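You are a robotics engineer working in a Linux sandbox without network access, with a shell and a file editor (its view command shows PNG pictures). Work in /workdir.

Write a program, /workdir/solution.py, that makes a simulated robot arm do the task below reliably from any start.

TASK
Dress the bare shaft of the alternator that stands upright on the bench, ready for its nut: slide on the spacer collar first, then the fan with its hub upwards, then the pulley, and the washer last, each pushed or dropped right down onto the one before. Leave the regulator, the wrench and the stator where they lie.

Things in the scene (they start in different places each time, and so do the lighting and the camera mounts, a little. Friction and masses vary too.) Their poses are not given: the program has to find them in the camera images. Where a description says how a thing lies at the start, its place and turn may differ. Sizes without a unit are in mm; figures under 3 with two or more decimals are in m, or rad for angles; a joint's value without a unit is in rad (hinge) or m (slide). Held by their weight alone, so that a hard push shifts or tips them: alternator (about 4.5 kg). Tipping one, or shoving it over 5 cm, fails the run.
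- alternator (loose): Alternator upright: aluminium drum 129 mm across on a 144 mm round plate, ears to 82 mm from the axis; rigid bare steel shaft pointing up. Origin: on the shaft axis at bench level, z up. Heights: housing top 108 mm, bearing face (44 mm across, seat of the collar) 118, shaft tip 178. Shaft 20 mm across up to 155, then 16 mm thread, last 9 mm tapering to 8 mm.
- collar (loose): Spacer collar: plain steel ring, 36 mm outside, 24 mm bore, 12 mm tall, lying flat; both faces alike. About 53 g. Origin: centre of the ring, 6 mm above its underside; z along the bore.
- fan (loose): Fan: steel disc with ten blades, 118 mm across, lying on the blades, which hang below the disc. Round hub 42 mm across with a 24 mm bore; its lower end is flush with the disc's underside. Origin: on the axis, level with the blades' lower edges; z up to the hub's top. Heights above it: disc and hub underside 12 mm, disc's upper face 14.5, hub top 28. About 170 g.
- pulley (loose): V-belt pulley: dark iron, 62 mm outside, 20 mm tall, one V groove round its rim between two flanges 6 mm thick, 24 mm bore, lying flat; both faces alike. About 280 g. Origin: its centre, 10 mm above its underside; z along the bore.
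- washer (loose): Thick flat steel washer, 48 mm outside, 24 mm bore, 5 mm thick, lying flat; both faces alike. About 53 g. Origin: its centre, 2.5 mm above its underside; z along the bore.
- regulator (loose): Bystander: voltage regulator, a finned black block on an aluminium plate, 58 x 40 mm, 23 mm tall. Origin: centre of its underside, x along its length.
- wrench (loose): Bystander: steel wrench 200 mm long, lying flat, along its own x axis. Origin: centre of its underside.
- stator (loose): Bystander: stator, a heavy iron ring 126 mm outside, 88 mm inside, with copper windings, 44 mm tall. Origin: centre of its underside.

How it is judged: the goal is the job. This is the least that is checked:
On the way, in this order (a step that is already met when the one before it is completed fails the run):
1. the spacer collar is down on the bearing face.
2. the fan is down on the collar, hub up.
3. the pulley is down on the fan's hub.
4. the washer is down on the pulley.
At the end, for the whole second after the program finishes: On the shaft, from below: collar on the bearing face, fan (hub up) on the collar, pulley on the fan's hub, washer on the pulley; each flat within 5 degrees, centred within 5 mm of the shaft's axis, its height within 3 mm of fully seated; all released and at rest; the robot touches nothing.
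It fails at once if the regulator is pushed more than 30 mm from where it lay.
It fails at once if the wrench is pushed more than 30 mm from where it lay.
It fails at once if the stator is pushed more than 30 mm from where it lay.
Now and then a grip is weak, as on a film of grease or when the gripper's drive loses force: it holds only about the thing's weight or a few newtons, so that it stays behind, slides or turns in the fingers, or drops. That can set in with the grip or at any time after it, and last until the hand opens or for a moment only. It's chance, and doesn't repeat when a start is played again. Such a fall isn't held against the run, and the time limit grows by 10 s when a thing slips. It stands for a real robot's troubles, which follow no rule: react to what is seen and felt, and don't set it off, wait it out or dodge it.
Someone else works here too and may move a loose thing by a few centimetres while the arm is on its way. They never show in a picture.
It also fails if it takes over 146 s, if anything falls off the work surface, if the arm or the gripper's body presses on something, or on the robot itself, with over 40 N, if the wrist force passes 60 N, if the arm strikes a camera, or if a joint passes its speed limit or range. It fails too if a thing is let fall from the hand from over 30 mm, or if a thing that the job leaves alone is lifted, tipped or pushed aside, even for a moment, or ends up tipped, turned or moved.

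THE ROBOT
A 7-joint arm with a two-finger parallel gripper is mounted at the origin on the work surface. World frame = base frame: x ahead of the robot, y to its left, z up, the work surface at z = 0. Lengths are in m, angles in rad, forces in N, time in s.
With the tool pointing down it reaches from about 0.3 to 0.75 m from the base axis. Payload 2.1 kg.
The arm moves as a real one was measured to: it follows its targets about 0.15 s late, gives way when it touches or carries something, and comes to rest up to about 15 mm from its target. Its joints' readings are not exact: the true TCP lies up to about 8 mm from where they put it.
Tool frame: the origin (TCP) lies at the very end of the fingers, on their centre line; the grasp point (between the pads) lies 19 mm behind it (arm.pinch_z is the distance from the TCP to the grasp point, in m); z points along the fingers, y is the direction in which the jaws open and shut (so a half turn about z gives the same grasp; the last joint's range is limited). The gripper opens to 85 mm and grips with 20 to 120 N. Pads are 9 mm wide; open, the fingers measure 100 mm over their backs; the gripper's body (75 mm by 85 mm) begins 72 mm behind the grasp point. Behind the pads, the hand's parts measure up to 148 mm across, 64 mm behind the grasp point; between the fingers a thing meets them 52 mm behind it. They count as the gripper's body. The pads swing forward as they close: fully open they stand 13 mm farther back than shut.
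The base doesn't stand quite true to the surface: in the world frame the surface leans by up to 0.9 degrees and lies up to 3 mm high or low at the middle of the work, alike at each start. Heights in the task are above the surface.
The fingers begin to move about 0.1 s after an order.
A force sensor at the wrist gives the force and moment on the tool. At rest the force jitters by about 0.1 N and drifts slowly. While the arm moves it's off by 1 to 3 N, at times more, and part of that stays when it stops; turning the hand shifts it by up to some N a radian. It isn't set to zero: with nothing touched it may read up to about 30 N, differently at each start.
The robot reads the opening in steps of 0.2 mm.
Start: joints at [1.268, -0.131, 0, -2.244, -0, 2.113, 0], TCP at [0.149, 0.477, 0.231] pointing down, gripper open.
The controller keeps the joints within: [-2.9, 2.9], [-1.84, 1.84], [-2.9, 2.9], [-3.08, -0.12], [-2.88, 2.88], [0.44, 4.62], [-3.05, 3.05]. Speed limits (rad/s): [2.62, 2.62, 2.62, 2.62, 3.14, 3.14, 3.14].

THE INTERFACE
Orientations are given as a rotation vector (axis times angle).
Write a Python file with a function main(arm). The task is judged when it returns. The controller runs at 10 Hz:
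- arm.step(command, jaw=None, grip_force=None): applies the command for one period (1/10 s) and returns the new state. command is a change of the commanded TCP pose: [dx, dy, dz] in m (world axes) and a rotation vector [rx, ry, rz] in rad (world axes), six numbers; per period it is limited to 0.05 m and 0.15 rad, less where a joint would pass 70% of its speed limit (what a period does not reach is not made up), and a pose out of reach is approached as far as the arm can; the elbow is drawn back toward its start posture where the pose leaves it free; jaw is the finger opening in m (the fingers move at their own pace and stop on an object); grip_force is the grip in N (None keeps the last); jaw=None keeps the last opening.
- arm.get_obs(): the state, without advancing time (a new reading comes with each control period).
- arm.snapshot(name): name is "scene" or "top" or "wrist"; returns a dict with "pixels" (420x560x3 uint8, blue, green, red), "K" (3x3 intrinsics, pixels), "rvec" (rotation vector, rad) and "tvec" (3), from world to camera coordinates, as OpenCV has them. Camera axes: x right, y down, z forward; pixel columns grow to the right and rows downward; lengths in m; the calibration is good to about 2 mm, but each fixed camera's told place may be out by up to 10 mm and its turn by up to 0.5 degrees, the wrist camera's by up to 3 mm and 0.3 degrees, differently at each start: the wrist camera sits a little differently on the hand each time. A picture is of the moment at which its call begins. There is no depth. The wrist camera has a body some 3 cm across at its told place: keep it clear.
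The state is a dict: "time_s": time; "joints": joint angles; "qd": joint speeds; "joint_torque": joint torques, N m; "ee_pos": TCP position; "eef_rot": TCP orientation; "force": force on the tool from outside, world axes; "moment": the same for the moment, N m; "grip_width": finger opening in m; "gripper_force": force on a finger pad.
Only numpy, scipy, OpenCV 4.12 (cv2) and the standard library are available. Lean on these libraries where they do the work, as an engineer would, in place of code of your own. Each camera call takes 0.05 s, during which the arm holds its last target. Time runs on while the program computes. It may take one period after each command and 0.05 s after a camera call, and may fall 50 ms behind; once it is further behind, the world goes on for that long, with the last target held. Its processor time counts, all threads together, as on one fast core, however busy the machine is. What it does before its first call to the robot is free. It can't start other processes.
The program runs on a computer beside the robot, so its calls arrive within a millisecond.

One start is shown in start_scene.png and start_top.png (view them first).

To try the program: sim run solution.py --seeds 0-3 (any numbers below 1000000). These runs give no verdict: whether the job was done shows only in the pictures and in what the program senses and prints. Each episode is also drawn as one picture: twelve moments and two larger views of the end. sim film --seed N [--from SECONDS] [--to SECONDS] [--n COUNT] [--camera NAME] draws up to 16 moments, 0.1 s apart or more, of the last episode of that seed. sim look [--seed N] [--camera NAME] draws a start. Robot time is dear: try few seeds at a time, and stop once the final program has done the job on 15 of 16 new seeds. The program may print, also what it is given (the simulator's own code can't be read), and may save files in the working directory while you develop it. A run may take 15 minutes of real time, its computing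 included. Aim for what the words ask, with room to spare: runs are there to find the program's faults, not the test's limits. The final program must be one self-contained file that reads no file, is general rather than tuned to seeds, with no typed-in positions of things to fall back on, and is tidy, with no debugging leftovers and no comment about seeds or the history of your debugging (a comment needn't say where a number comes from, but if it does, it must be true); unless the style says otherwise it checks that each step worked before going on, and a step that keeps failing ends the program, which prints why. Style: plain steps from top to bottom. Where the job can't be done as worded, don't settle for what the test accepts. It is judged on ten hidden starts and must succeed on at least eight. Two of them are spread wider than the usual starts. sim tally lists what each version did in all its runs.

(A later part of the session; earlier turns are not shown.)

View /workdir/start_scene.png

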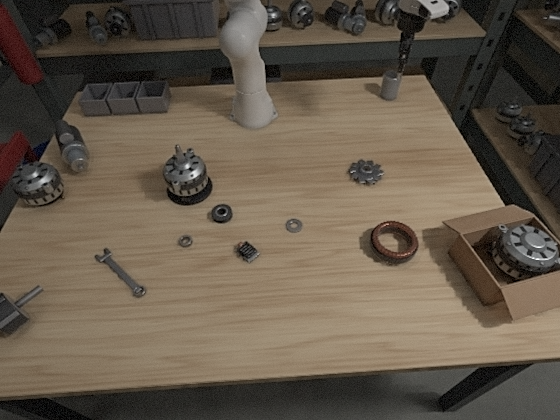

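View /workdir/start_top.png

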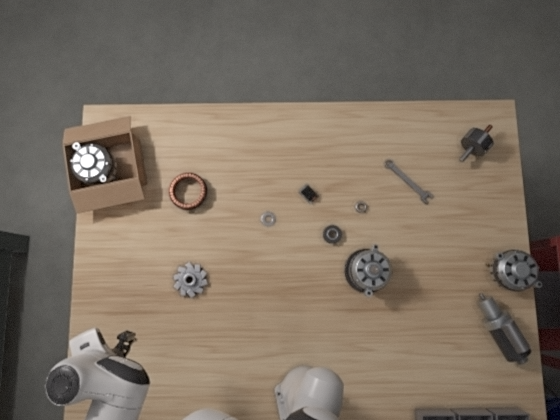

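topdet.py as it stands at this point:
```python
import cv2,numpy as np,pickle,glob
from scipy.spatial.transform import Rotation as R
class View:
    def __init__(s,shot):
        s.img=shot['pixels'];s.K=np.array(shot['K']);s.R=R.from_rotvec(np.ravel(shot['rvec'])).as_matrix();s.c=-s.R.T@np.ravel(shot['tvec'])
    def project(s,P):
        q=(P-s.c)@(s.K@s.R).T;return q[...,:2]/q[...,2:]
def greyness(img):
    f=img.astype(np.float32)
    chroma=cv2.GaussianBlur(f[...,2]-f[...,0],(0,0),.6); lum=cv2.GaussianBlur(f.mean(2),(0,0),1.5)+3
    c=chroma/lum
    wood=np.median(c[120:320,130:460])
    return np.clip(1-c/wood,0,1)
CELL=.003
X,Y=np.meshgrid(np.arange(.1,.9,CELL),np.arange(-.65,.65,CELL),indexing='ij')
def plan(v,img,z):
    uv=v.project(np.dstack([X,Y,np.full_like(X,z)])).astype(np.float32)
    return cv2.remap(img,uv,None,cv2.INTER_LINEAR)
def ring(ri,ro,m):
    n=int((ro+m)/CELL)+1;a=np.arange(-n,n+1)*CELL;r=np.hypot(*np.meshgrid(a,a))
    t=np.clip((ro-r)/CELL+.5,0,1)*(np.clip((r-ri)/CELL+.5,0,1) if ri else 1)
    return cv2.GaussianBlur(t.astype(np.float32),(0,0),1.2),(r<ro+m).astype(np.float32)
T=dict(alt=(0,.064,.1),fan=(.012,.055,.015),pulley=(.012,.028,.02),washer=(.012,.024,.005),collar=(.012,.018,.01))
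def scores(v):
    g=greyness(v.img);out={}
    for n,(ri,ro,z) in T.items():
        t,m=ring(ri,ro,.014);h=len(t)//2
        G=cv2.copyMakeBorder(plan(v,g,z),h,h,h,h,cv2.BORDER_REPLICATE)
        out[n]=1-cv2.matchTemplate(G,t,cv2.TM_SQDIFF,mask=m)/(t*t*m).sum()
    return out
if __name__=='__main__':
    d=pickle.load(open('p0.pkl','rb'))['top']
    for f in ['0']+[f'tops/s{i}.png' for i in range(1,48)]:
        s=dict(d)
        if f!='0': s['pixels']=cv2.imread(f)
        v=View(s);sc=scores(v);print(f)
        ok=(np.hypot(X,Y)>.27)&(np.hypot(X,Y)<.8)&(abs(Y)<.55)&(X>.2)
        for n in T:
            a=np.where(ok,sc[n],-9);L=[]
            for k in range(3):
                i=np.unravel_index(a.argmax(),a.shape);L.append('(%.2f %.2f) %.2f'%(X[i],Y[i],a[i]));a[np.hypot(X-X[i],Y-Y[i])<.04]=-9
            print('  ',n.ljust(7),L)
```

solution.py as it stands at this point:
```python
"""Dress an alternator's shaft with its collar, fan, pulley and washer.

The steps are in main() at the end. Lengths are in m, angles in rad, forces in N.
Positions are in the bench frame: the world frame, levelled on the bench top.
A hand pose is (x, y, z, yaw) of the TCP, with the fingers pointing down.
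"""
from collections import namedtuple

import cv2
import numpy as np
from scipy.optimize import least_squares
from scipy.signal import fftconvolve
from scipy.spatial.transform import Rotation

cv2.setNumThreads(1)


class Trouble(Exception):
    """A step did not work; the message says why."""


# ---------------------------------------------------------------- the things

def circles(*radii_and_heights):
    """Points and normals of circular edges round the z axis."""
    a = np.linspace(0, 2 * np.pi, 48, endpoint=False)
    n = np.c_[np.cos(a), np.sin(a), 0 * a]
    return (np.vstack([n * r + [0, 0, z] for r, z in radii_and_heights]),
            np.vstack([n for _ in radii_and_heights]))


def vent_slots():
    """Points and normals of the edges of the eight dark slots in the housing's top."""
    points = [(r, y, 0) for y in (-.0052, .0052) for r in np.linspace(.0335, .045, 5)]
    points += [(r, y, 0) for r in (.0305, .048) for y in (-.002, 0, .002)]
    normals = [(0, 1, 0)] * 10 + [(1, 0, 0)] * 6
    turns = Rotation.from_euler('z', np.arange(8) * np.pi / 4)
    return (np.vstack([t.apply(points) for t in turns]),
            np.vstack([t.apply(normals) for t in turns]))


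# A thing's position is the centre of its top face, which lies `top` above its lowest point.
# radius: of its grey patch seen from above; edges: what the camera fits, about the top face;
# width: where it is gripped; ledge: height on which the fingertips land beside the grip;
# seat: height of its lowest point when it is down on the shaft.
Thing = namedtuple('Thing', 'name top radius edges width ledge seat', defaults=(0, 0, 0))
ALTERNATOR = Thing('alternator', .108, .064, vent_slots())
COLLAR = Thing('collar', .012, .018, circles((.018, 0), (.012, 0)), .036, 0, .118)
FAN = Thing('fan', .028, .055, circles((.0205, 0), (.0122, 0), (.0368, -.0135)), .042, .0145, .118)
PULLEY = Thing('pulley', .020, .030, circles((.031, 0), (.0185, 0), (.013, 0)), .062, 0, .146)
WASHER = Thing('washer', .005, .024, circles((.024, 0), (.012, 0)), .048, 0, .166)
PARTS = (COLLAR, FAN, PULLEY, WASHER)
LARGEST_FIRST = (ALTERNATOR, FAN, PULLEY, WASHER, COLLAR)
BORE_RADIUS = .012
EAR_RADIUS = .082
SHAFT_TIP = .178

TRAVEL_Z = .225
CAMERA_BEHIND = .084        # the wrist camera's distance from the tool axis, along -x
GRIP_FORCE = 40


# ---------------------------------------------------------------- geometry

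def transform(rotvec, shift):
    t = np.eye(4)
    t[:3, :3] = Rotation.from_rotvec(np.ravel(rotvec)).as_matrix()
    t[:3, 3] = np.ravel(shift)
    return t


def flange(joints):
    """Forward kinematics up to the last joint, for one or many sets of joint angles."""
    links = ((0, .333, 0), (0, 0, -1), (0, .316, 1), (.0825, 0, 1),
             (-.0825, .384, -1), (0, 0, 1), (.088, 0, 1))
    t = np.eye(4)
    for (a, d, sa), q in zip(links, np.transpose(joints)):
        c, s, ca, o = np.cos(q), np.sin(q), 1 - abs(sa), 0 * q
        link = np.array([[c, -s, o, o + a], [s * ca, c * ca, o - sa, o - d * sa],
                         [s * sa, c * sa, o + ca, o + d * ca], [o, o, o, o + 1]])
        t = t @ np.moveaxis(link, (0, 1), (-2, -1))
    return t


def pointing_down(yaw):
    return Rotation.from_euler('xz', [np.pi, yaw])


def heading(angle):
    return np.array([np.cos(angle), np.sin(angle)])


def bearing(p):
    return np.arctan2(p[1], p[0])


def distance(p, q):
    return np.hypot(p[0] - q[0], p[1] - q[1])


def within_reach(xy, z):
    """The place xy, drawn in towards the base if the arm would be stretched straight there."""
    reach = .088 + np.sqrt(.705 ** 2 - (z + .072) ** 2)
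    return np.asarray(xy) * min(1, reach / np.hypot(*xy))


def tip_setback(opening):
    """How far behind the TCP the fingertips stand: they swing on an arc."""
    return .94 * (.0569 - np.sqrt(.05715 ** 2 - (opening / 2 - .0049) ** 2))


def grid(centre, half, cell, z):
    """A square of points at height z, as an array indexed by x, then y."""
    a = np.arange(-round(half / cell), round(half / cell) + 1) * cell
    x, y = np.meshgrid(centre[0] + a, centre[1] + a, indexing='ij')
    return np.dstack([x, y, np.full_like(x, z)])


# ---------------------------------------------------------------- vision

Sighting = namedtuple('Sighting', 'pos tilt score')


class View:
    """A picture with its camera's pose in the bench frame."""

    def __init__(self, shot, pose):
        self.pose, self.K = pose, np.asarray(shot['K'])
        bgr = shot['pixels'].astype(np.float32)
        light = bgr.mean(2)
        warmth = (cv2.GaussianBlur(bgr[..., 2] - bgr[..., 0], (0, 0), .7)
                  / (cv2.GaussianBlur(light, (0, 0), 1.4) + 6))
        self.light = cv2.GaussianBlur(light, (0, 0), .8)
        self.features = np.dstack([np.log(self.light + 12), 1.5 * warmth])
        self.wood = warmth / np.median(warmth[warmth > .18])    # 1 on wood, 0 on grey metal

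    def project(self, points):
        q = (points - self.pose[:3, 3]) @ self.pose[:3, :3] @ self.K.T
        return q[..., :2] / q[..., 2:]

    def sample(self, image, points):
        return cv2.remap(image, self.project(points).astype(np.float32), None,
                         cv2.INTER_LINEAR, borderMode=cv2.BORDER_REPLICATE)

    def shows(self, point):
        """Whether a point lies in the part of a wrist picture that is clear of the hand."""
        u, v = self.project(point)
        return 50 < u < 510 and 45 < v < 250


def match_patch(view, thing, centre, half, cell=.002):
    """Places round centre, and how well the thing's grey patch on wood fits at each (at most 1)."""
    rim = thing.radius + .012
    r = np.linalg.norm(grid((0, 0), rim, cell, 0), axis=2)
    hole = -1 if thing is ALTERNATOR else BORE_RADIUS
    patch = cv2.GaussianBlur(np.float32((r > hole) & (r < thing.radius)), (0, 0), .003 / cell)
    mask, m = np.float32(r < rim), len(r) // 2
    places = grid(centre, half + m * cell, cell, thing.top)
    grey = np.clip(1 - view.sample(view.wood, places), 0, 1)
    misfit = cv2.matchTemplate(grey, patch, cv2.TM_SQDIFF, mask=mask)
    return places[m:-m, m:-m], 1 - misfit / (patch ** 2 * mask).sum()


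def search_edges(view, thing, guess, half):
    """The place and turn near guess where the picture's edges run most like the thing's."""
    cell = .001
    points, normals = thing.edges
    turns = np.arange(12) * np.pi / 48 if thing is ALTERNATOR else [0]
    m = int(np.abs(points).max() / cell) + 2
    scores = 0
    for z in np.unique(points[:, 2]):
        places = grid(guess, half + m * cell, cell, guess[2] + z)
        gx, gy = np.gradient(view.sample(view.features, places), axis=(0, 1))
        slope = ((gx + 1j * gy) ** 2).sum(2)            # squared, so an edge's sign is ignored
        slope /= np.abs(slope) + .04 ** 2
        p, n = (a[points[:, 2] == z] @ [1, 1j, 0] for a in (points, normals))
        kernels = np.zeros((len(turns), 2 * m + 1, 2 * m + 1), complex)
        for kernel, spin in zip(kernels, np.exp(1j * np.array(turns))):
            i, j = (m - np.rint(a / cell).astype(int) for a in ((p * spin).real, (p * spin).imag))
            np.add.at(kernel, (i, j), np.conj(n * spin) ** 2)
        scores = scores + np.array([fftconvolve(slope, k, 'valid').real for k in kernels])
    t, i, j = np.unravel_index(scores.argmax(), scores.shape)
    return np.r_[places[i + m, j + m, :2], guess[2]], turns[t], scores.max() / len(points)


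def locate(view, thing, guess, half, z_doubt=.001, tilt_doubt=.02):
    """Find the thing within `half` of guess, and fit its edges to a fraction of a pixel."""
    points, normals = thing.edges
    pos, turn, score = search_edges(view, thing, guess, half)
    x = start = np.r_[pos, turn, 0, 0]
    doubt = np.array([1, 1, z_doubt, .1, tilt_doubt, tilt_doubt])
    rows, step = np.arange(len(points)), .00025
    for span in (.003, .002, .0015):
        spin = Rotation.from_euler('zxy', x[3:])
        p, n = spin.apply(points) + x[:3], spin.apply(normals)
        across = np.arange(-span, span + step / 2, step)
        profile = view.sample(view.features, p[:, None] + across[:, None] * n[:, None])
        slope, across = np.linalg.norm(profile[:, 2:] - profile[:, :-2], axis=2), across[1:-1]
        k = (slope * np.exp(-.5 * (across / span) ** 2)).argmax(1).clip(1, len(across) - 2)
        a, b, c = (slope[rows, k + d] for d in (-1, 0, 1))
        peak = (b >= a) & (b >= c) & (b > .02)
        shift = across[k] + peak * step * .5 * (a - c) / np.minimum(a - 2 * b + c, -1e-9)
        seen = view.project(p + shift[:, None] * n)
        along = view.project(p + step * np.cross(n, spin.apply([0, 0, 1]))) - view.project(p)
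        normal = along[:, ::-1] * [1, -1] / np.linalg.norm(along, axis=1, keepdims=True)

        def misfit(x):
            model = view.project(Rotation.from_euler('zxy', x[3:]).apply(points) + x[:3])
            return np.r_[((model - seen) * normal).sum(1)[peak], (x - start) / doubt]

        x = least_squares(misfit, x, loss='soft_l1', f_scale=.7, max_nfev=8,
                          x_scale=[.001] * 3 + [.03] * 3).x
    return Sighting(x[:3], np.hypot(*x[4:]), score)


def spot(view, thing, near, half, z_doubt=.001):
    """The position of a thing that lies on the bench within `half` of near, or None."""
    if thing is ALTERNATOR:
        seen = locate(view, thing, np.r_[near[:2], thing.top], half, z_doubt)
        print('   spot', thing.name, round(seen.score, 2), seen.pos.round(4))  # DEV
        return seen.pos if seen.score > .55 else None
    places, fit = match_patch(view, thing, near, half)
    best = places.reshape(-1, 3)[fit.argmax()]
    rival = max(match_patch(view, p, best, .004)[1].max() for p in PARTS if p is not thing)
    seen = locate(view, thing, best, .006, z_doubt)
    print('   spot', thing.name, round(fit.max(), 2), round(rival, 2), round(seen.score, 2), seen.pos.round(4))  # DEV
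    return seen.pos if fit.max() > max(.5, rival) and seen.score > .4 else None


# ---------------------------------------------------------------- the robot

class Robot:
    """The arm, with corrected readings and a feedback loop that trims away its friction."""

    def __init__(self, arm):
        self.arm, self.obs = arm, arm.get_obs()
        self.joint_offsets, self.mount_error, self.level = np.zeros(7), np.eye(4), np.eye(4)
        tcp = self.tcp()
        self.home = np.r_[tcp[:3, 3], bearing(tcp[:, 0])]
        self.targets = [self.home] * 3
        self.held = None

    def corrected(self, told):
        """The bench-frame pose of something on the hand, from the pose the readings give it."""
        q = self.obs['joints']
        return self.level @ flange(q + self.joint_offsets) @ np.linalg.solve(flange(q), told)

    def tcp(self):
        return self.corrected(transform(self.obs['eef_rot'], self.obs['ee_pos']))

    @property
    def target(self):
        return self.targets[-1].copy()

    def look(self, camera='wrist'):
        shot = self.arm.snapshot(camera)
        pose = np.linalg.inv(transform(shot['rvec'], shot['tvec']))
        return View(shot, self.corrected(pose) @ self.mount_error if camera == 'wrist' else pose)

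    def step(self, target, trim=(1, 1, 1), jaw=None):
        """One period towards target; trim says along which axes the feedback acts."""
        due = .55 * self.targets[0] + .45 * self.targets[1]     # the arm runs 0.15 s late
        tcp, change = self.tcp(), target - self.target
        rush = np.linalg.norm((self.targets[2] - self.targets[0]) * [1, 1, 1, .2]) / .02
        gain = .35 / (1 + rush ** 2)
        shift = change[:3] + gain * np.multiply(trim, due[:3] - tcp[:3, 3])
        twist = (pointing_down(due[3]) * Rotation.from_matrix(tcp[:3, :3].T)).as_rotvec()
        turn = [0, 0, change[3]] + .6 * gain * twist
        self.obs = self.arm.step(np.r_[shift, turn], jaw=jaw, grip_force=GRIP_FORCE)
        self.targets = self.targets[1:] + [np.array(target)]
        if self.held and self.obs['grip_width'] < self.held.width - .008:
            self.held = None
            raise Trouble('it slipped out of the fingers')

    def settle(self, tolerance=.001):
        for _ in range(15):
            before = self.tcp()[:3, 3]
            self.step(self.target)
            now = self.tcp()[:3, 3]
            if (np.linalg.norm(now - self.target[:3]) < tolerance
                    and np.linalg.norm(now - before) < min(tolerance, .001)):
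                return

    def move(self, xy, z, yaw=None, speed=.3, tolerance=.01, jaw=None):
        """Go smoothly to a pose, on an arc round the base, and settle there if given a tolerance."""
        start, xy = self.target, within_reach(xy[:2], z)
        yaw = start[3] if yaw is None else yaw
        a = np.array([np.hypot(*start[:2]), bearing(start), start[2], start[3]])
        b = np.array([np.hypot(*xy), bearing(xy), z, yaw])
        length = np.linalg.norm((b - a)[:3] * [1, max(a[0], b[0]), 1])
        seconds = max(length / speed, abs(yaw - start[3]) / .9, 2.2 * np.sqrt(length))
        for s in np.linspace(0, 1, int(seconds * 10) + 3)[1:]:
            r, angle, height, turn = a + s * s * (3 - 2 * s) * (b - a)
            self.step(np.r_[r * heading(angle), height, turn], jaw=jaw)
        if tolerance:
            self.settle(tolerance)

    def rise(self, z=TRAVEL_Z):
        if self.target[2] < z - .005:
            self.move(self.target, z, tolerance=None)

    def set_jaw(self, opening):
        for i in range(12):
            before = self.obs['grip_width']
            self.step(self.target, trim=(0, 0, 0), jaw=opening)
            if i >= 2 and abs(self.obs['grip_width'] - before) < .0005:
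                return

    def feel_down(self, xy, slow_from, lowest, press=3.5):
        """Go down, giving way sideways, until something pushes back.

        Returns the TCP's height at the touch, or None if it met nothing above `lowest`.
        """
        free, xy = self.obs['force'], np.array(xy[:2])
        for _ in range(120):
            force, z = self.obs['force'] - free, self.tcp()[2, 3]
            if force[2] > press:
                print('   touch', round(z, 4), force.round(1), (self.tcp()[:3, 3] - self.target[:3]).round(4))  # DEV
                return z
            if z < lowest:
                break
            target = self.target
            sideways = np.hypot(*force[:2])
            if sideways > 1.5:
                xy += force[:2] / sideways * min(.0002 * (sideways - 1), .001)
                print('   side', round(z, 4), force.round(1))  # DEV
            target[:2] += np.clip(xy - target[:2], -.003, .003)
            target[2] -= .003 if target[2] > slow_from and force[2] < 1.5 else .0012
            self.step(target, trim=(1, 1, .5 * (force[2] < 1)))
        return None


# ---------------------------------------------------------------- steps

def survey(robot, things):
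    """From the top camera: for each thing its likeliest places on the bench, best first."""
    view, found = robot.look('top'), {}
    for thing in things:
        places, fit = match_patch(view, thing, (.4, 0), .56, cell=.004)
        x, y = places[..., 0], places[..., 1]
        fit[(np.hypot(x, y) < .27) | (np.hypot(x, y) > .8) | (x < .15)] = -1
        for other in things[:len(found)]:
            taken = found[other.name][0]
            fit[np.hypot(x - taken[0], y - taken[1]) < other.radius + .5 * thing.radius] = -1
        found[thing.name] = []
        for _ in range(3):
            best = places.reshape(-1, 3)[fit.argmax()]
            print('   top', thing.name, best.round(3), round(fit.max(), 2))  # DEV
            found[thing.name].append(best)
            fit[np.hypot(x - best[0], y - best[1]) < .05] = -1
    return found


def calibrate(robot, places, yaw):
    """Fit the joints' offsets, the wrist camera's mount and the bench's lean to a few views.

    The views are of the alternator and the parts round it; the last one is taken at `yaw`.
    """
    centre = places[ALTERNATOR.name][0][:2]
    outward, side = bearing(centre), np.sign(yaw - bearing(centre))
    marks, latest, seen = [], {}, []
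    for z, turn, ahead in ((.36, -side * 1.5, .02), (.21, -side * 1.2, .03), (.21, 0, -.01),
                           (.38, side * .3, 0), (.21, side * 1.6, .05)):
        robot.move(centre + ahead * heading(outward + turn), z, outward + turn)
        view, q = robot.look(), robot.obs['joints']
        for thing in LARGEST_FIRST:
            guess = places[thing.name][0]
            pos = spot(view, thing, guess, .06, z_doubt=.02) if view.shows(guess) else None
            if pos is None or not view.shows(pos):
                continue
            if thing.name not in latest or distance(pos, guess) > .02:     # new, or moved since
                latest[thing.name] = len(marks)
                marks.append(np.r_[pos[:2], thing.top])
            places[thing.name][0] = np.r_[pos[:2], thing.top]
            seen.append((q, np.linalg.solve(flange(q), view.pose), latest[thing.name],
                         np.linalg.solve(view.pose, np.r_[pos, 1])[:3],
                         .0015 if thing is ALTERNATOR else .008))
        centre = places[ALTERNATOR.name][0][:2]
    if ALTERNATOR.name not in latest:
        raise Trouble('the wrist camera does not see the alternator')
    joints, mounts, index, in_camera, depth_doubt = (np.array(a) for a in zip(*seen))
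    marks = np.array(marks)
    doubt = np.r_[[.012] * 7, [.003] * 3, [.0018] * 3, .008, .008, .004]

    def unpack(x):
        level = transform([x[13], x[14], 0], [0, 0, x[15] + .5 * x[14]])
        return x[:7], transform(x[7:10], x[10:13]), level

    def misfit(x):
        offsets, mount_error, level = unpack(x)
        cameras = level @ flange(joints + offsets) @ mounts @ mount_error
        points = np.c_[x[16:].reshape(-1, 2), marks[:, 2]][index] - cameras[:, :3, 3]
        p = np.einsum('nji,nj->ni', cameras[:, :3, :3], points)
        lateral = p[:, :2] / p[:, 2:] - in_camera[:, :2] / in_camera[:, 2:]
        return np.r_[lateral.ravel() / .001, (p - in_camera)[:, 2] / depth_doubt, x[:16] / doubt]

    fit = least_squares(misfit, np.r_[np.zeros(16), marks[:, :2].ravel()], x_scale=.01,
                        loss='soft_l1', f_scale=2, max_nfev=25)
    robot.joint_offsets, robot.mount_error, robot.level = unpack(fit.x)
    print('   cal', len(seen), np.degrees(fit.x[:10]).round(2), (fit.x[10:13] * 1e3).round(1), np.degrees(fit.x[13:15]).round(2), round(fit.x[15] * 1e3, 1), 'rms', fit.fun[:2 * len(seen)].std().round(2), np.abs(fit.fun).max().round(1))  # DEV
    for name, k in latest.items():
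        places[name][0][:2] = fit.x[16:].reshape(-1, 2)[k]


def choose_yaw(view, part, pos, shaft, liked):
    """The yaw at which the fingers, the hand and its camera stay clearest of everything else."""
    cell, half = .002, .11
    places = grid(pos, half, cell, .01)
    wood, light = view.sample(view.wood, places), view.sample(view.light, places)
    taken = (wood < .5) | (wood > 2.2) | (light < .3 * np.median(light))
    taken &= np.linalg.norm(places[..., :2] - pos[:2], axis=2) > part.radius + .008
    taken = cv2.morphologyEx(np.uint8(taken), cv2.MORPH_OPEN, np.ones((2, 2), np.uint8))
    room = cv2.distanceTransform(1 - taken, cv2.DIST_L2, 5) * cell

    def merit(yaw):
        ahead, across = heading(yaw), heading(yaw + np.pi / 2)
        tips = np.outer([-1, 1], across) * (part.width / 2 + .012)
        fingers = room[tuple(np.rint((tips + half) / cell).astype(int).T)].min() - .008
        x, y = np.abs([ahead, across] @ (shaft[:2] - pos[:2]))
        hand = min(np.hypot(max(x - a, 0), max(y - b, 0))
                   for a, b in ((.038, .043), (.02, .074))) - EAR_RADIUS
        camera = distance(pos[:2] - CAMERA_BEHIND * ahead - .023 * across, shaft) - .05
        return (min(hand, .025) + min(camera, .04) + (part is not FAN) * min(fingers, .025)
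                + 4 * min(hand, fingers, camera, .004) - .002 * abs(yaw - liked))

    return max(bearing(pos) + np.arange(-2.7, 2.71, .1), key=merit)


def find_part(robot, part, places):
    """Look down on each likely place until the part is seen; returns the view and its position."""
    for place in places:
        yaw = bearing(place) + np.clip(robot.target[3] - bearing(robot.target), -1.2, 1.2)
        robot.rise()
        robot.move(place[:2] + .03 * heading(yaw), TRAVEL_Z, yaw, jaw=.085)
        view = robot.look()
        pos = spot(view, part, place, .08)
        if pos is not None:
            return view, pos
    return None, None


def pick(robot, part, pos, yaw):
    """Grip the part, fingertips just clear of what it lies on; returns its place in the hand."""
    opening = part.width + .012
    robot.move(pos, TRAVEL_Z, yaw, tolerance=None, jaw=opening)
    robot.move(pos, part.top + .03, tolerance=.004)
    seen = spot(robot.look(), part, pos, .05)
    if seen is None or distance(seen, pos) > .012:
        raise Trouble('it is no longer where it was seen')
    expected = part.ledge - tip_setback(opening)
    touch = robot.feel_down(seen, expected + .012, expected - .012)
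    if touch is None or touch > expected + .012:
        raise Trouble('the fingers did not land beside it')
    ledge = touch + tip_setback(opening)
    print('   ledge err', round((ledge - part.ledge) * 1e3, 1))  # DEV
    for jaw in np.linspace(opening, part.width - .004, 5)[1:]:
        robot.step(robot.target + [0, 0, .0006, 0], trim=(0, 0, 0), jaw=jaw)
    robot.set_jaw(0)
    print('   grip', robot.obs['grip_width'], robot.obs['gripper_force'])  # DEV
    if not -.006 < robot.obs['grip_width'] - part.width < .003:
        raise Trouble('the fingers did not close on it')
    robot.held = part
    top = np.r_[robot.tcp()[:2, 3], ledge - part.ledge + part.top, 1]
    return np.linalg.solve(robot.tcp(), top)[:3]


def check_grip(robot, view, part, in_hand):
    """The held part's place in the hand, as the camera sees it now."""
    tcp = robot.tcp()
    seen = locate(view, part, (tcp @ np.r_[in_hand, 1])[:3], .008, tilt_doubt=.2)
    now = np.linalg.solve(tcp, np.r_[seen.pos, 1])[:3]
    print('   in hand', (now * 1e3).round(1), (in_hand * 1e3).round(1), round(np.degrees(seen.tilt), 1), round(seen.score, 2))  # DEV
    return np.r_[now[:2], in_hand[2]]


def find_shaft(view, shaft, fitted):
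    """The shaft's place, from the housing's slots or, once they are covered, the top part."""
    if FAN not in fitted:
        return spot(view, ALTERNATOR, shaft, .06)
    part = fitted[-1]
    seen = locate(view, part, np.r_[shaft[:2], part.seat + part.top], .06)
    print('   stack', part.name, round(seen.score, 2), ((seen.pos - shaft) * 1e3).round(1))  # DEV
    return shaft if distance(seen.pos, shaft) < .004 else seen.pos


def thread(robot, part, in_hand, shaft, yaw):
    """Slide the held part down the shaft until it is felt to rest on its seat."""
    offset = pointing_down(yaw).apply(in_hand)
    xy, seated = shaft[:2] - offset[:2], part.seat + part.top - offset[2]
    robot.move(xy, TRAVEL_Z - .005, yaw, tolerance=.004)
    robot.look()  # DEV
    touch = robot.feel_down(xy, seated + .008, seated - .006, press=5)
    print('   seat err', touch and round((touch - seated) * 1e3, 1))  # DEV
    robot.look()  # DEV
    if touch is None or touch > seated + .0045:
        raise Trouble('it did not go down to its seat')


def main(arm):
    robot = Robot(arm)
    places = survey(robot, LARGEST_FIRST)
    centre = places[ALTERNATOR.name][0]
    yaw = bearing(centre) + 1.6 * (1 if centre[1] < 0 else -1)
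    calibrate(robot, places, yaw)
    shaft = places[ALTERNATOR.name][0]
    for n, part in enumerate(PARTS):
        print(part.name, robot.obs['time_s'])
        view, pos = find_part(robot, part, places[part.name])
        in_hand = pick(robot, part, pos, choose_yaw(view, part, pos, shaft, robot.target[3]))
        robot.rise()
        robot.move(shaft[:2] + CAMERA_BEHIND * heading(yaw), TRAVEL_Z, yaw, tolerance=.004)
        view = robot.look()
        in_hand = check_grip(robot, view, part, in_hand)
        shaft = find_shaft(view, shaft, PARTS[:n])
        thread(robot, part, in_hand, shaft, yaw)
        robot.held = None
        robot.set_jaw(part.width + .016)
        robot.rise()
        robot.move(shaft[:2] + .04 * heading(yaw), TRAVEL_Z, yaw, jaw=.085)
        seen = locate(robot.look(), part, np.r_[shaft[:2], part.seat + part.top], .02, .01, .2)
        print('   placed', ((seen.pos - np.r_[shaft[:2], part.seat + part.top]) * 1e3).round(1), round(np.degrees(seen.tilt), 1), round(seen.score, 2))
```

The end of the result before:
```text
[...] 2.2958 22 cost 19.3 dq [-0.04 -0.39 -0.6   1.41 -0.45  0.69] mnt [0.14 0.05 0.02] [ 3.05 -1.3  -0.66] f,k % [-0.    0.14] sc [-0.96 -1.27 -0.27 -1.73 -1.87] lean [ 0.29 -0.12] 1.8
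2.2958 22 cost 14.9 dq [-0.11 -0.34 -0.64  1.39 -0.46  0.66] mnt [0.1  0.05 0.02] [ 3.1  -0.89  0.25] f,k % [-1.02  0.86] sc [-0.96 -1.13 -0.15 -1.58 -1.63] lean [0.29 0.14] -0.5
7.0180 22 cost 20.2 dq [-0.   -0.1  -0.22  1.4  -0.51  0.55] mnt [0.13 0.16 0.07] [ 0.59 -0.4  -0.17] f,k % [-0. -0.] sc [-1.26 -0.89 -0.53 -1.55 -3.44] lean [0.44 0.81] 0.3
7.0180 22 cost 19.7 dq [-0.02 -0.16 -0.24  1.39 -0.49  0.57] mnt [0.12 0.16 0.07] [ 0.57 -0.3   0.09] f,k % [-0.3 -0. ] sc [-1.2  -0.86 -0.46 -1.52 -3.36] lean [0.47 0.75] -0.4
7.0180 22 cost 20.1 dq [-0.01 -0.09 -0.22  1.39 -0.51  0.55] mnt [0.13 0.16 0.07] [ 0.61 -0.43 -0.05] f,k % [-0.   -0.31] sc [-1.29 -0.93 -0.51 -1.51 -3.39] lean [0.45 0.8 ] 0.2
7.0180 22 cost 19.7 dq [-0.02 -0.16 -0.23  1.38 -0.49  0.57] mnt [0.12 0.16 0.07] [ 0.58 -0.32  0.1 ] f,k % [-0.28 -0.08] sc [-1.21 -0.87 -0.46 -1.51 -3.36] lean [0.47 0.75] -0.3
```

```bash
cd /workdir; cp solution.py v1.py; python3 - <<'E'
s=open('solution.py').read()
def rep(a,b):
    global s
    assert s.count(a)==1,a
    s=s.replace(a,b)
rep("A hand pose is (x, y, z, yaw) of the TCP, with the fingers pointing down.","A hand pose is (x, y, z, yaw, lean) of the TCP: the fingers point down, and lean\ntips the hand back towards its camera's side.")
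rep("for y in (-.0052, .0052) for r in np.linspace(.0335, .045, 5)","for y in (-.0051, .0051) for r in np.linspace(.033, .0445, 5)")
rep("(.0305, .048)","(.0301, .0474)")
rep("circles((.018, 0), (.012, 0))","circles((.0176, 0), (.0118, 0))")
rep("circles((.0205, 0), (.0122, 0), (.0368, -.0135)), .042","circles((.0202, 0), (.012, 0), (.0364, -.0135)),\n            .042")
rep("circles((.024, 0), (.012, 0))","circles((.0236, 0), (.0118, 0))")
rep("GRIP_FORCE = 40","GRIP_FORCE = 40\nTRIES = 5")
rep("""def pointing_down(yaw):
    return Rotation.from_euler('xz', [np.pi, yaw])""","""def pointing_down(yaw, lean=0):
    return Rotation.from_euler('xyz', [np.pi, -lean, yaw])""")
rep("z_doubt=.001, tilt_doubt","z_doubt=.0002, tilt_doubt")
rep("half, z_doubt=.001):","half, z_doubt=.0002):")
a=s.index("# ---------------------------------------------------------------- the robot")
b=s.index("def calibrate(")
c=s.index("def choose_yaw(")
s=s[:a]+'''# ---------------------------------------------------------------- the robot

class Robot:
    """The arm, with corrected readings and a feedback loop that trims away its friction."""

    def __init__(self, arm):
        self.arm, self.obs = arm, arm.get_obs()
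        self.joint_offsets, self.mount_error, self.level = np.zeros(7), np.eye(4), np.eye(4)
        tcp = self.tcp()
        self.home = np.r_[tcp[:3, 3], bearing(tcp[:, 0]), 0]
        self.targets = [self.home] * 3
        self.held = None

    def corrected(self, told):
        """The bench-frame pose of something on the hand, from the pose the readings give it."""
        q = self.obs['joints']
        return self.level @ flange(q + self.joint_offsets) @ np.linalg.solve(flange(q), told)

    def tcp(self):
        return self.corrected(transform(self.obs['eef_rot'], self.obs['ee_pos']))

    @property
    def target(self):
        return self.targets[-1].copy()

    def look(self, camera='wrist'):
        shot = self.arm.snapshot(camera)
        pose = np.linalg.inv(transform(shot['rvec'], shot['tvec']))
        return View(shot, self.corrected(pose) @ self.mount_error if camera == 'wrist' else pose)

    def step(self, target, trim=(1, 1, 1), jaw=None):
        """One period towards target; trim says along which axes the feedback acts."""
        tcp, last = self.tcp(), self.target
        due = .55 * self.targets[0] + .45 * self.targets[1]     # the arm runs 0.15 s late
        # That lag is only roughly known, so errors along a fast motion count for less.
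        rush = (last - self.targets[0]) / [.02, .02, .02, .1, .1]
        error = due[:3] - tcp[:3, 3]
        error -= rush[:3] * (rush[:3] @ error) / (1 + rush[:3] @ rush[:3])
        twist = (pointing_down(*due[3:]) * Rotation.from_matrix(tcp[:3, :3].T)).as_rotvec()
        shift = target[:3] - last[:3] + .33 * error * trim
        turn = ((pointing_down(*target[3:]) * pointing_down(*last[3:]).inv()).as_rotvec()
                + .2 * twist / (1 + rush[3:] @ rush[3:]))
        self.obs = self.arm.step(np.r_[shift, turn], jaw=jaw, grip_force=GRIP_FORCE)
        self.targets = self.targets[1:] + [np.array(target)]
        if self.held and self.obs['grip_width'] < self.held.width - .008:
            self.held = None
            raise Trouble('it slipped out of the fingers')

    def settle(self, tolerance):
        for _ in range(12):
            before = self.tcp()[:3, 3]
            self.step(self.target)
            now = self.tcp()[:3, 3]
            if (np.linalg.norm(now - self.target[:3]) < tolerance
                    and np.linalg.norm(now - before) < .001):
                return

    def move(self, xy, z, yaw=None, lean=None, speed=.3, tolerance=None, jaw=None):
        """Go smoothly to a pose on an arc round the base; given a tolerance, come to rest there."""
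        start, xy, free = self.target, within_reach(xy[:2], z), self.obs['force']
        a = np.r_[np.hypot(*start[:2]), bearing(start), start[2:]]
        b = np.r_[np.hypot(*xy), bearing(xy), z,
                  a[3] if yaw is None else yaw, a[4] if lean is None else lean]
        length = np.linalg.norm((b - a)[:3] * [1, max(a[0], b[0]), 1])
        seconds = max(length / speed, 2.2 * np.sqrt(length), np.linalg.norm((b - a)[3:] / [.9, .4]))
        for s in np.linspace(0, 1, int(seconds * 10) + 3)[1:]:
            p = a + s * s * (3 - 2 * s) * (b - a)
            self.step(np.r_[p[0] * heading(p[1]), p[2:]], jaw=jaw)
            if z < start[2] and self.obs['force'][2] - free[2] > 12:
                self.ease_off()
                raise Trouble('the hand met something on its way down')
        if tolerance:
            self.settle(tolerance)

    def ease_off(self):
        """Stop pushing down."""
        self.step(np.r_[self.target[:2], self.tcp()[2, 3], self.target[3:]], trim=(0, 0, 0))

    def rise(self, speed=.3):
        if self.target[2] < TRAVEL_Z - .01:
            self.move(self.target, TRAVEL_Z, speed=speed)

    def set_jaw(self, opening):
        for i in range(12):
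            before = self.obs['grip_width']
            self.step(self.target, trim=(0, 0, 0), jaw=opening)
            if i >= 2 and abs(self.obs['grip_width'] - before) < .0005:
                return

    def feel_down(self, xy, expected, beyond, press=3.5, give_below=-1):
        """Go down at xy until something pushes back, as it should at the height `expected`.

        Below the height give_below the hand gives way to side forces. Returns the TCP's
        height at the touch, or None if it has gone `beyond` past expected and met nothing.
        """
        free, xy = self.obs['force'], np.array(xy[:2])
        for _ in range(120):
            force, z, target = self.obs['force'] - free, self.tcp()[2, 3], self.target
            if force[2] > press:
                print('   touch', round(z, 4), 'err', round((z - expected) * 1e3, 1), force.round(1), (self.tcp()[:3, 3] - self.target[:3]).round(4))  # DEV
                return z
            if z < expected - beyond:
                break
            side = np.hypot(*force[:2])
            if z < give_below and side > 1.5:
                xy += force[:2] / side * min(.0003 * (side - 1), .001)
                print('   side', round(z, 4), force.round(1))  # DEV
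            elif z > max(give_below, expected + .01) and force[2] < 1.5:
                free = free + .3 * force                         # the sensor's zero wanders
            target[:2] += np.clip(xy - target[:2], -.003, .003)
            target[2] -= .003 if target[2] > expected + .008 and force[2] < 1.5 else .0012
            self.step(target, trim=(1, 1, .5 * (force[2] < 1)))
        return None


# ---------------------------------------------------------------- finding things

def survey(robot, things):
    """From the top camera: for each thing its likeliest places on the bench, best first."""
    view, found = robot.look('top'), {}
    for thing in things:
        places, fit = match_patch(view, thing, (.4, 0), .56, cell=.004)
        places, fit = places.reshape(-1, 3), fit.ravel()
        reach = np.hypot(*places.T[:2])
        fit[(reach < .27) | (reach > .8) | (places[:, 0] < .15)] = -1
        unclaimed = np.ones(len(fit), bool)
        for other in things[:len(found)]:
            unclaimed &= distance(places.T, found[other.name][0]) > other.radius + thing.radius / 2
        found[thing.name] = []
        for allowed in (unclaimed, unclaimed, True):
            best = places[np.where(allowed, fit, -1).argmax()]
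            found[thing.name].append(best.copy())
            fit[distance(places.T, best) < .05] = -1
    return found


'''+s[b:c].replace("z, outward + turn)","z, outward + turn, tolerance=.01)")+'''def find_on_bench(robot, part, places):
    """Look down on each likely place until the part is seen; returns the view and its position."""
    for place in places:
        for _ in range(2):
            yaw = bearing(place) + np.clip(robot.target[3] - bearing(robot.target), -1.2, 1.2)
            robot.move(place[:2] + .03 * heading(yaw), TRAVEL_Z, yaw, 0, tolerance=.01, jaw=.085)
            view = robot.look()
            pos = spot(view, part, place, .12)
            if pos is None:
                break
            if distance(pos, place) < .05:
                return view, pos
            place = pos                     # far from the picture's middle: look again from above
    return None


def find_part(robot, part, places):
    """Find the part where it is thought to be, or else anywhere the top camera suggests."""
    found = find_on_bench(robot, part, places[:1])
    if not found:
        robot.move(robot.home, *robot.home[2:], tolerance=.02)
        loose = [t for t in LARGEST_FIRST if t not in fitted_before(part)]
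        found = find_on_bench(robot, part, survey(robot, loose)[part.name])
    if not found:
        raise Trouble('it is nowhere to be seen lying flat on the bench')
    return found


def find_shaft(robot, part, shaft, yaw):
    """Bring the camera over the shaft; returns the view and the shaft's place.

    That comes from the housing's slots or, once the fan covers them, from the topmost part.
    """
    robot.move(shaft + CAMERA_BEHIND * heading(yaw), TRAVEL_Z, yaw, 0, tolerance=.004)
    view = robot.look()
    if FAN not in fitted_before(part):
        seen = locate(view, ALTERNATOR, np.r_[shaft, ALTERNATOR.top], .06)
        play = 0
    else:
        below = fitted_before(part)[-1]
        seen = locate(view, below, np.r_[shaft, below.seat + below.top], .06)
        play = .004
    print('   shaft', round(seen.score, 2), ((seen.pos[:2] - shaft) * 1e3).round(1))  # DEV
    if seen.score < .4:
        raise Trouble('the shaft is not to be seen')
    return view, seen.pos[:2] if distance(seen.pos, shaft) > play else shaft


# ---------------------------------------------------------------- handling a part

def plan_grip(view, part, pos, shaft, liked_yaw):
    """Choose the hand's yaw and lean, and a clear place on the bench to put the part if need be."""
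    cell, half = .002, .13
    places = grid(pos, half, cell, .01)
    away = distance(places.T, pos).T
    wood, light = view.sample(view.wood, places), view.sample(view.light, places)
    taken = (wood < .5) | (wood > 2.2) | (light < .3 * np.median(light))
    taken &= away > part.radius + .008
    taken = cv2.morphologyEx(np.uint8(taken), cv2.MORPH_OPEN, np.ones((2, 2), np.uint8))
    room = cv2.distanceTransform(1 - taken, cv2.DIST_L2, 5) * cell

    def clearances(yaw, lean):
        """Of the fingertips from anything; of the hand and its camera from the alternator."""
        ahead, across = heading(yaw), heading(yaw + np.pi / 2)
        tips = np.outer([-1, 1], across) * (part.width / 2 + .012)
        fingers = room[tuple(np.rint((tips + half) / cell).astype(int).T)].min() - .008
        x, y = np.abs([ahead, across] @ (shaft - pos[:2] + .085 * np.sin(lean) * ahead))
        hand = min(np.hypot(max(x - a, 0), max(y - b, 0)) for a, b in ((.038, .043), (.02, .074)))
        camera = distance(pos[:2] - CAMERA_BEHIND * ahead - .023 * across, shaft)
        return np.array([1 if part is FAN else fingers, hand - EAR_RADIUS, camera - .06])

    def merit(yaw, lean):
        gaps = clearances(yaw, lean)
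        return np.minimum(gaps, .025).sum() + 4 * min(*gaps, .004) - .002 * abs(yaw - liked_yaw)

    for lean in (0, .35):
        yaw = max(bearing(pos) + np.arange(-2.7, 2.71, .1), key=lambda yaw: merit(yaw, lean))
        if clearances(yaw, lean)[1] > 0:
            break
    spare = (4 * np.minimum(room, part.radius + .02) - away
             + 4 * np.minimum(distance(places.T, shaft).T, .15))
    print('   plan', round(yaw - bearing(pos), 2), lean, clearances(yaw, lean).round(3))  # DEV
    return yaw, lean, places.reshape(-1, 3)[spare.argmax()]


def pick(robot, part, pos, yaw, lean, shaft):
    """Grip the part low down and lift it. Returns where its top lies in the hand."""
    opening = part.width + .012
    robot.move(pos, TRAVEL_Z, yaw, lean, jaw=opening)
    robot.move(pos, part.top + .03, tolerance=.004)
    seen = spot(robot.look(), part, pos, .05)
    if seen is None or distance(seen, pos) > .012:
        raise Trouble('it has been moved')

    # Land the fingertips beside it. They swing down as they close, and the hand, pushed
    # up by that, creeps outwards: so aim a little short.
    expected = part.ledge - tip_setback(opening)
    touch = robot.feel_down(seen[:2] - .002 * heading(bearing(seen)), expected, .012)
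    if touch is None or touch > expected + .012:
        raise Trouble('the fingers did not land beside it')
    for jaw in np.linspace(opening, part.width - .004, 5)[1:]:
        robot.step(robot.target + [0, 0, .0006, 0, 0], trim=(0, 0, 0), jaw=jaw)
    robot.set_jaw(0)
    print('   grip', round(robot.obs['grip_width'] - part.width, 4), round(robot.obs['gripper_force']))  # DEV
    if not -.006 < robot.obs['grip_width'] - part.width < .003:
        raise Trouble('the fingers did not close on it')
    robot.held = part
    in_hand = np.array([0, 0, robot.tcp()[2, 3] - (touch - expected) - part.top])

    near = distance(pos, shaft) < part.radius + .13
    swerve = .03 * heading(bearing(pos[:2] - shaft)) if near else 0
    robot.move(robot.target[:2] + swerve, TRAVEL_Z, speed=.15 if near else .25)
    return in_hand


def let_go(robot, part):
    robot.held = None
    robot.set_jaw(part.width + .016)
    robot.rise()


def put_down(robot, part, place):
    """Lay the held part on the bench."""
    robot.rise(speed=.08)
    robot.move(place, TRAVEL_Z)
    robot.move(place, part.ledge + .05, tolerance=.01)
    robot.feel_down(place, part.ledge, .012)
    let_go(robot, part)


def check_grip(robot, view, part, in_hand):
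    """Where the held part's top lies in the hand, as the camera sees it now."""
    tcp = robot.tcp()
    guess = (tcp @ np.r_[in_hand, 1])[:3]
    seen, tilt = locate(view, part, guess, .008), locate(view, part, guess, .008, .002, .2).tilt
    now = np.linalg.solve(tcp, np.r_[seen.pos, 1])[:3]
    print('   in hand', (now * 1e3).round(1), (in_hand * 1e3).round(1), round(np.degrees(tilt), 1), round(seen.score, 2))  # DEV
    if seen.score < .35 or tilt > .17 or np.hypot(*now[:2]) > .007:
        raise Trouble('it has slid or turned in the fingers')
    return np.r_[now[:2], in_hand[2]]


def thread(robot, part, in_hand, shaft, yaw):
    """Slide the held part down the shaft and let go. Returns whether it was felt to be seated."""
    offset = pointing_down(yaw).apply(in_hand)
    xy, seated = shaft - offset[:2], part.seat + part.top - offset[2]
    travel = SHAFT_TIP - part.seat - part.ledge           # from entering the bore to the seat
    robot.move(xy, TRAVEL_Z - .005, tolerance=.004)
    touch = robot.feel_down(xy, seated, .007, press=5, give_below=seated + travel + .003)
    if touch is None:
        raise Trouble('it met no seat')
    if touch - seated > min(travel - .006, .022):
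        raise Trouble('it stuck on the shaft')
    let_go(robot, part)
    return abs(touch - seated) < .003


def press_home(robot, part, shaft, yaw):
    """Push on the part's top with a finger each side of the shaft. Returns whether it is seated."""
    opening = .028
    expected = part.seat + part.top - tip_setback(opening)
    robot.move(shaft, TRAVEL_Z - .005, yaw, tolerance=.004, jaw=opening)
    touch = robot.feel_down(shaft, expected, .006, press=7)
    robot.set_jaw(opening + .02)
    robot.rise()
    return touch is not None and abs(touch - expected) < .004


def seen_on_shaft(robot, part, shaft, yaw):
    """Whether the camera sees the part round the shaft."""
    robot.move(shaft + .07 * heading(yaw), TRAVEL_Z, yaw, 0, tolerance=.01, jaw=.085)
    seen = locate(robot.look(), part, np.r_[shaft, part.seat + part.top], .012)
    print('   placed', ((seen.pos[:2] - shaft) * 1e3).round(1), round(seen.score, 2))  # DEV
    return distance(seen.pos, shaft) < .006 and seen.score > .35


# ---------------------------------------------------------------- the job

def main(arm):
    robot = Robot(arm)

    # Find everything roughly from above, then calibrate the arm and the wrist camera on it.
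    places = survey(robot, LARGEST_FIRST)
    shaft = places[ALTERNATOR.name][0]
    shaft_yaw = bearing(shaft) + (1.6 if shaft[1] < 0 else -1.6)
    try:
        calibrate(robot, places, shaft_yaw)
    except Trouble as why:
        print(f'Stopped: {why}.')
        return
    shaft = places[ALTERNATOR.name][0][:2]

    for part in PARTS:
        likely = places[part.name]
        for _ in range(TRIES):
            print(part.name, round(robot.obs['time_s'], 1))  # DEV
            try:
                # Pick the part up.
                view, pos = find_part(robot, part, likely)
                yaw, lean, spare = plan_grip(view, part, pos, shaft, robot.target[3])
                in_hand = pick(robot, part, pos, yaw, lean, shaft)
                if lean:
                    raise Trouble('it lay too close to the alternator for an upright grip')

                # Look at the shaft and at the part in the hand, then slide the part on.
                view, shaft = find_shaft(robot, part, shaft, shaft_yaw)
                in_hand = check_grip(robot, view, part, in_hand)
                seated = thread(robot, part, in_hand, shaft, shaft_yaw)
                if not seated and not press_home(robot, part, shaft, shaft_yaw):
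                    raise Trouble('it is not down on its seat')
                if not seen_on_shaft(robot, part, shaft, shaft_yaw):
                    raise Trouble('it is not round the shaft')
                break
            except Trouble as why:
                print(f'{part.name}: {why}.')
                print('   at', round(robot.obs['time_s'], 1), robot.target.round(3))  # DEV

            # Start afresh: lay the part down, or if it has fallen, see where it went.
            try:
                if robot.held:
                    put_down(robot, part, spare)
            except Trouble as why:
                print(f'{part.name}: {why}.')
            likely = [robot.target]
            let_go(robot, part)
            if (distance(robot.target, shaft) < .03 and seen_on_shaft(robot, part, shaft, shaft_yaw)
                    and press_home(robot, part, shaft, shaft_yaw)):
                break
        else:
            print(f'Stopped: the {part.name} could not be fitted in {TRIES} tries.')
            return
        print(f'The {part.name} is down on its seat.')
'''
rep("""# ---------------------------------------------------------------- geometry
""","""def fitted_before(part):
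    return PARTS[:PARTS.index(part)]


# ---------------------------------------------------------------- geometry
""")
rep("""Thing = namedtuple('Thing', 'name top radius edges width ledge seat', defaults=(0, 0, 0))
""","""Thing = namedtuple('Thing', 'name top radius edges width ledge seat', defaults=(0, 0, 0))
""")
open('solution.py','w').write(s)
E
cat > t5.py <<'E'
from solution import *
import pickle
d=pickle.load(open('p0.pkl','rb'))['top'];pose=np.linalg.inv(transform(d['rvec'],d['tvec']));I=[];D=[]
class Rb:
    def look(s,c):return s.v
for i in range(1,48):
    r=Rb();im=cv2.imread(f'tops/s{i}.png');r.v=View(dict(d,pixels=im),pose);f=survey(r,LARGEST_FIRST)
    for t in LARGEST_FIRST:
        u=r.v.project(f[t.name][0]).astype(int);cv2.putText(im,t.name[0].upper(),(u[0]+6,u[1]-6),0,.5,(255,0,0),2)
    I.append(im[120:330,130:470]);D.append([distance(f[t.name][0],f['alternator'][0]) for t in PARTS]+[np.hypot(*f[t.name][0][:2]) for t in LARGEST_FIRST])
print(np.min(D,0).round(3),np.max(D,0).round(3))
cv2.imwrite('m.png',np.vstack([np.hstack(I[k*5:k*5+5]) for k in range(9)]))
E
python3 t5.py
```

View /workdir/m.png

```text
[0.12  0.137 0.119 0.133 0.433 0.441 0.424 0.469 0.426] [0.66  0.713 0.644 0.669 0.716 0.717 0.712 0.72  0.696]
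```

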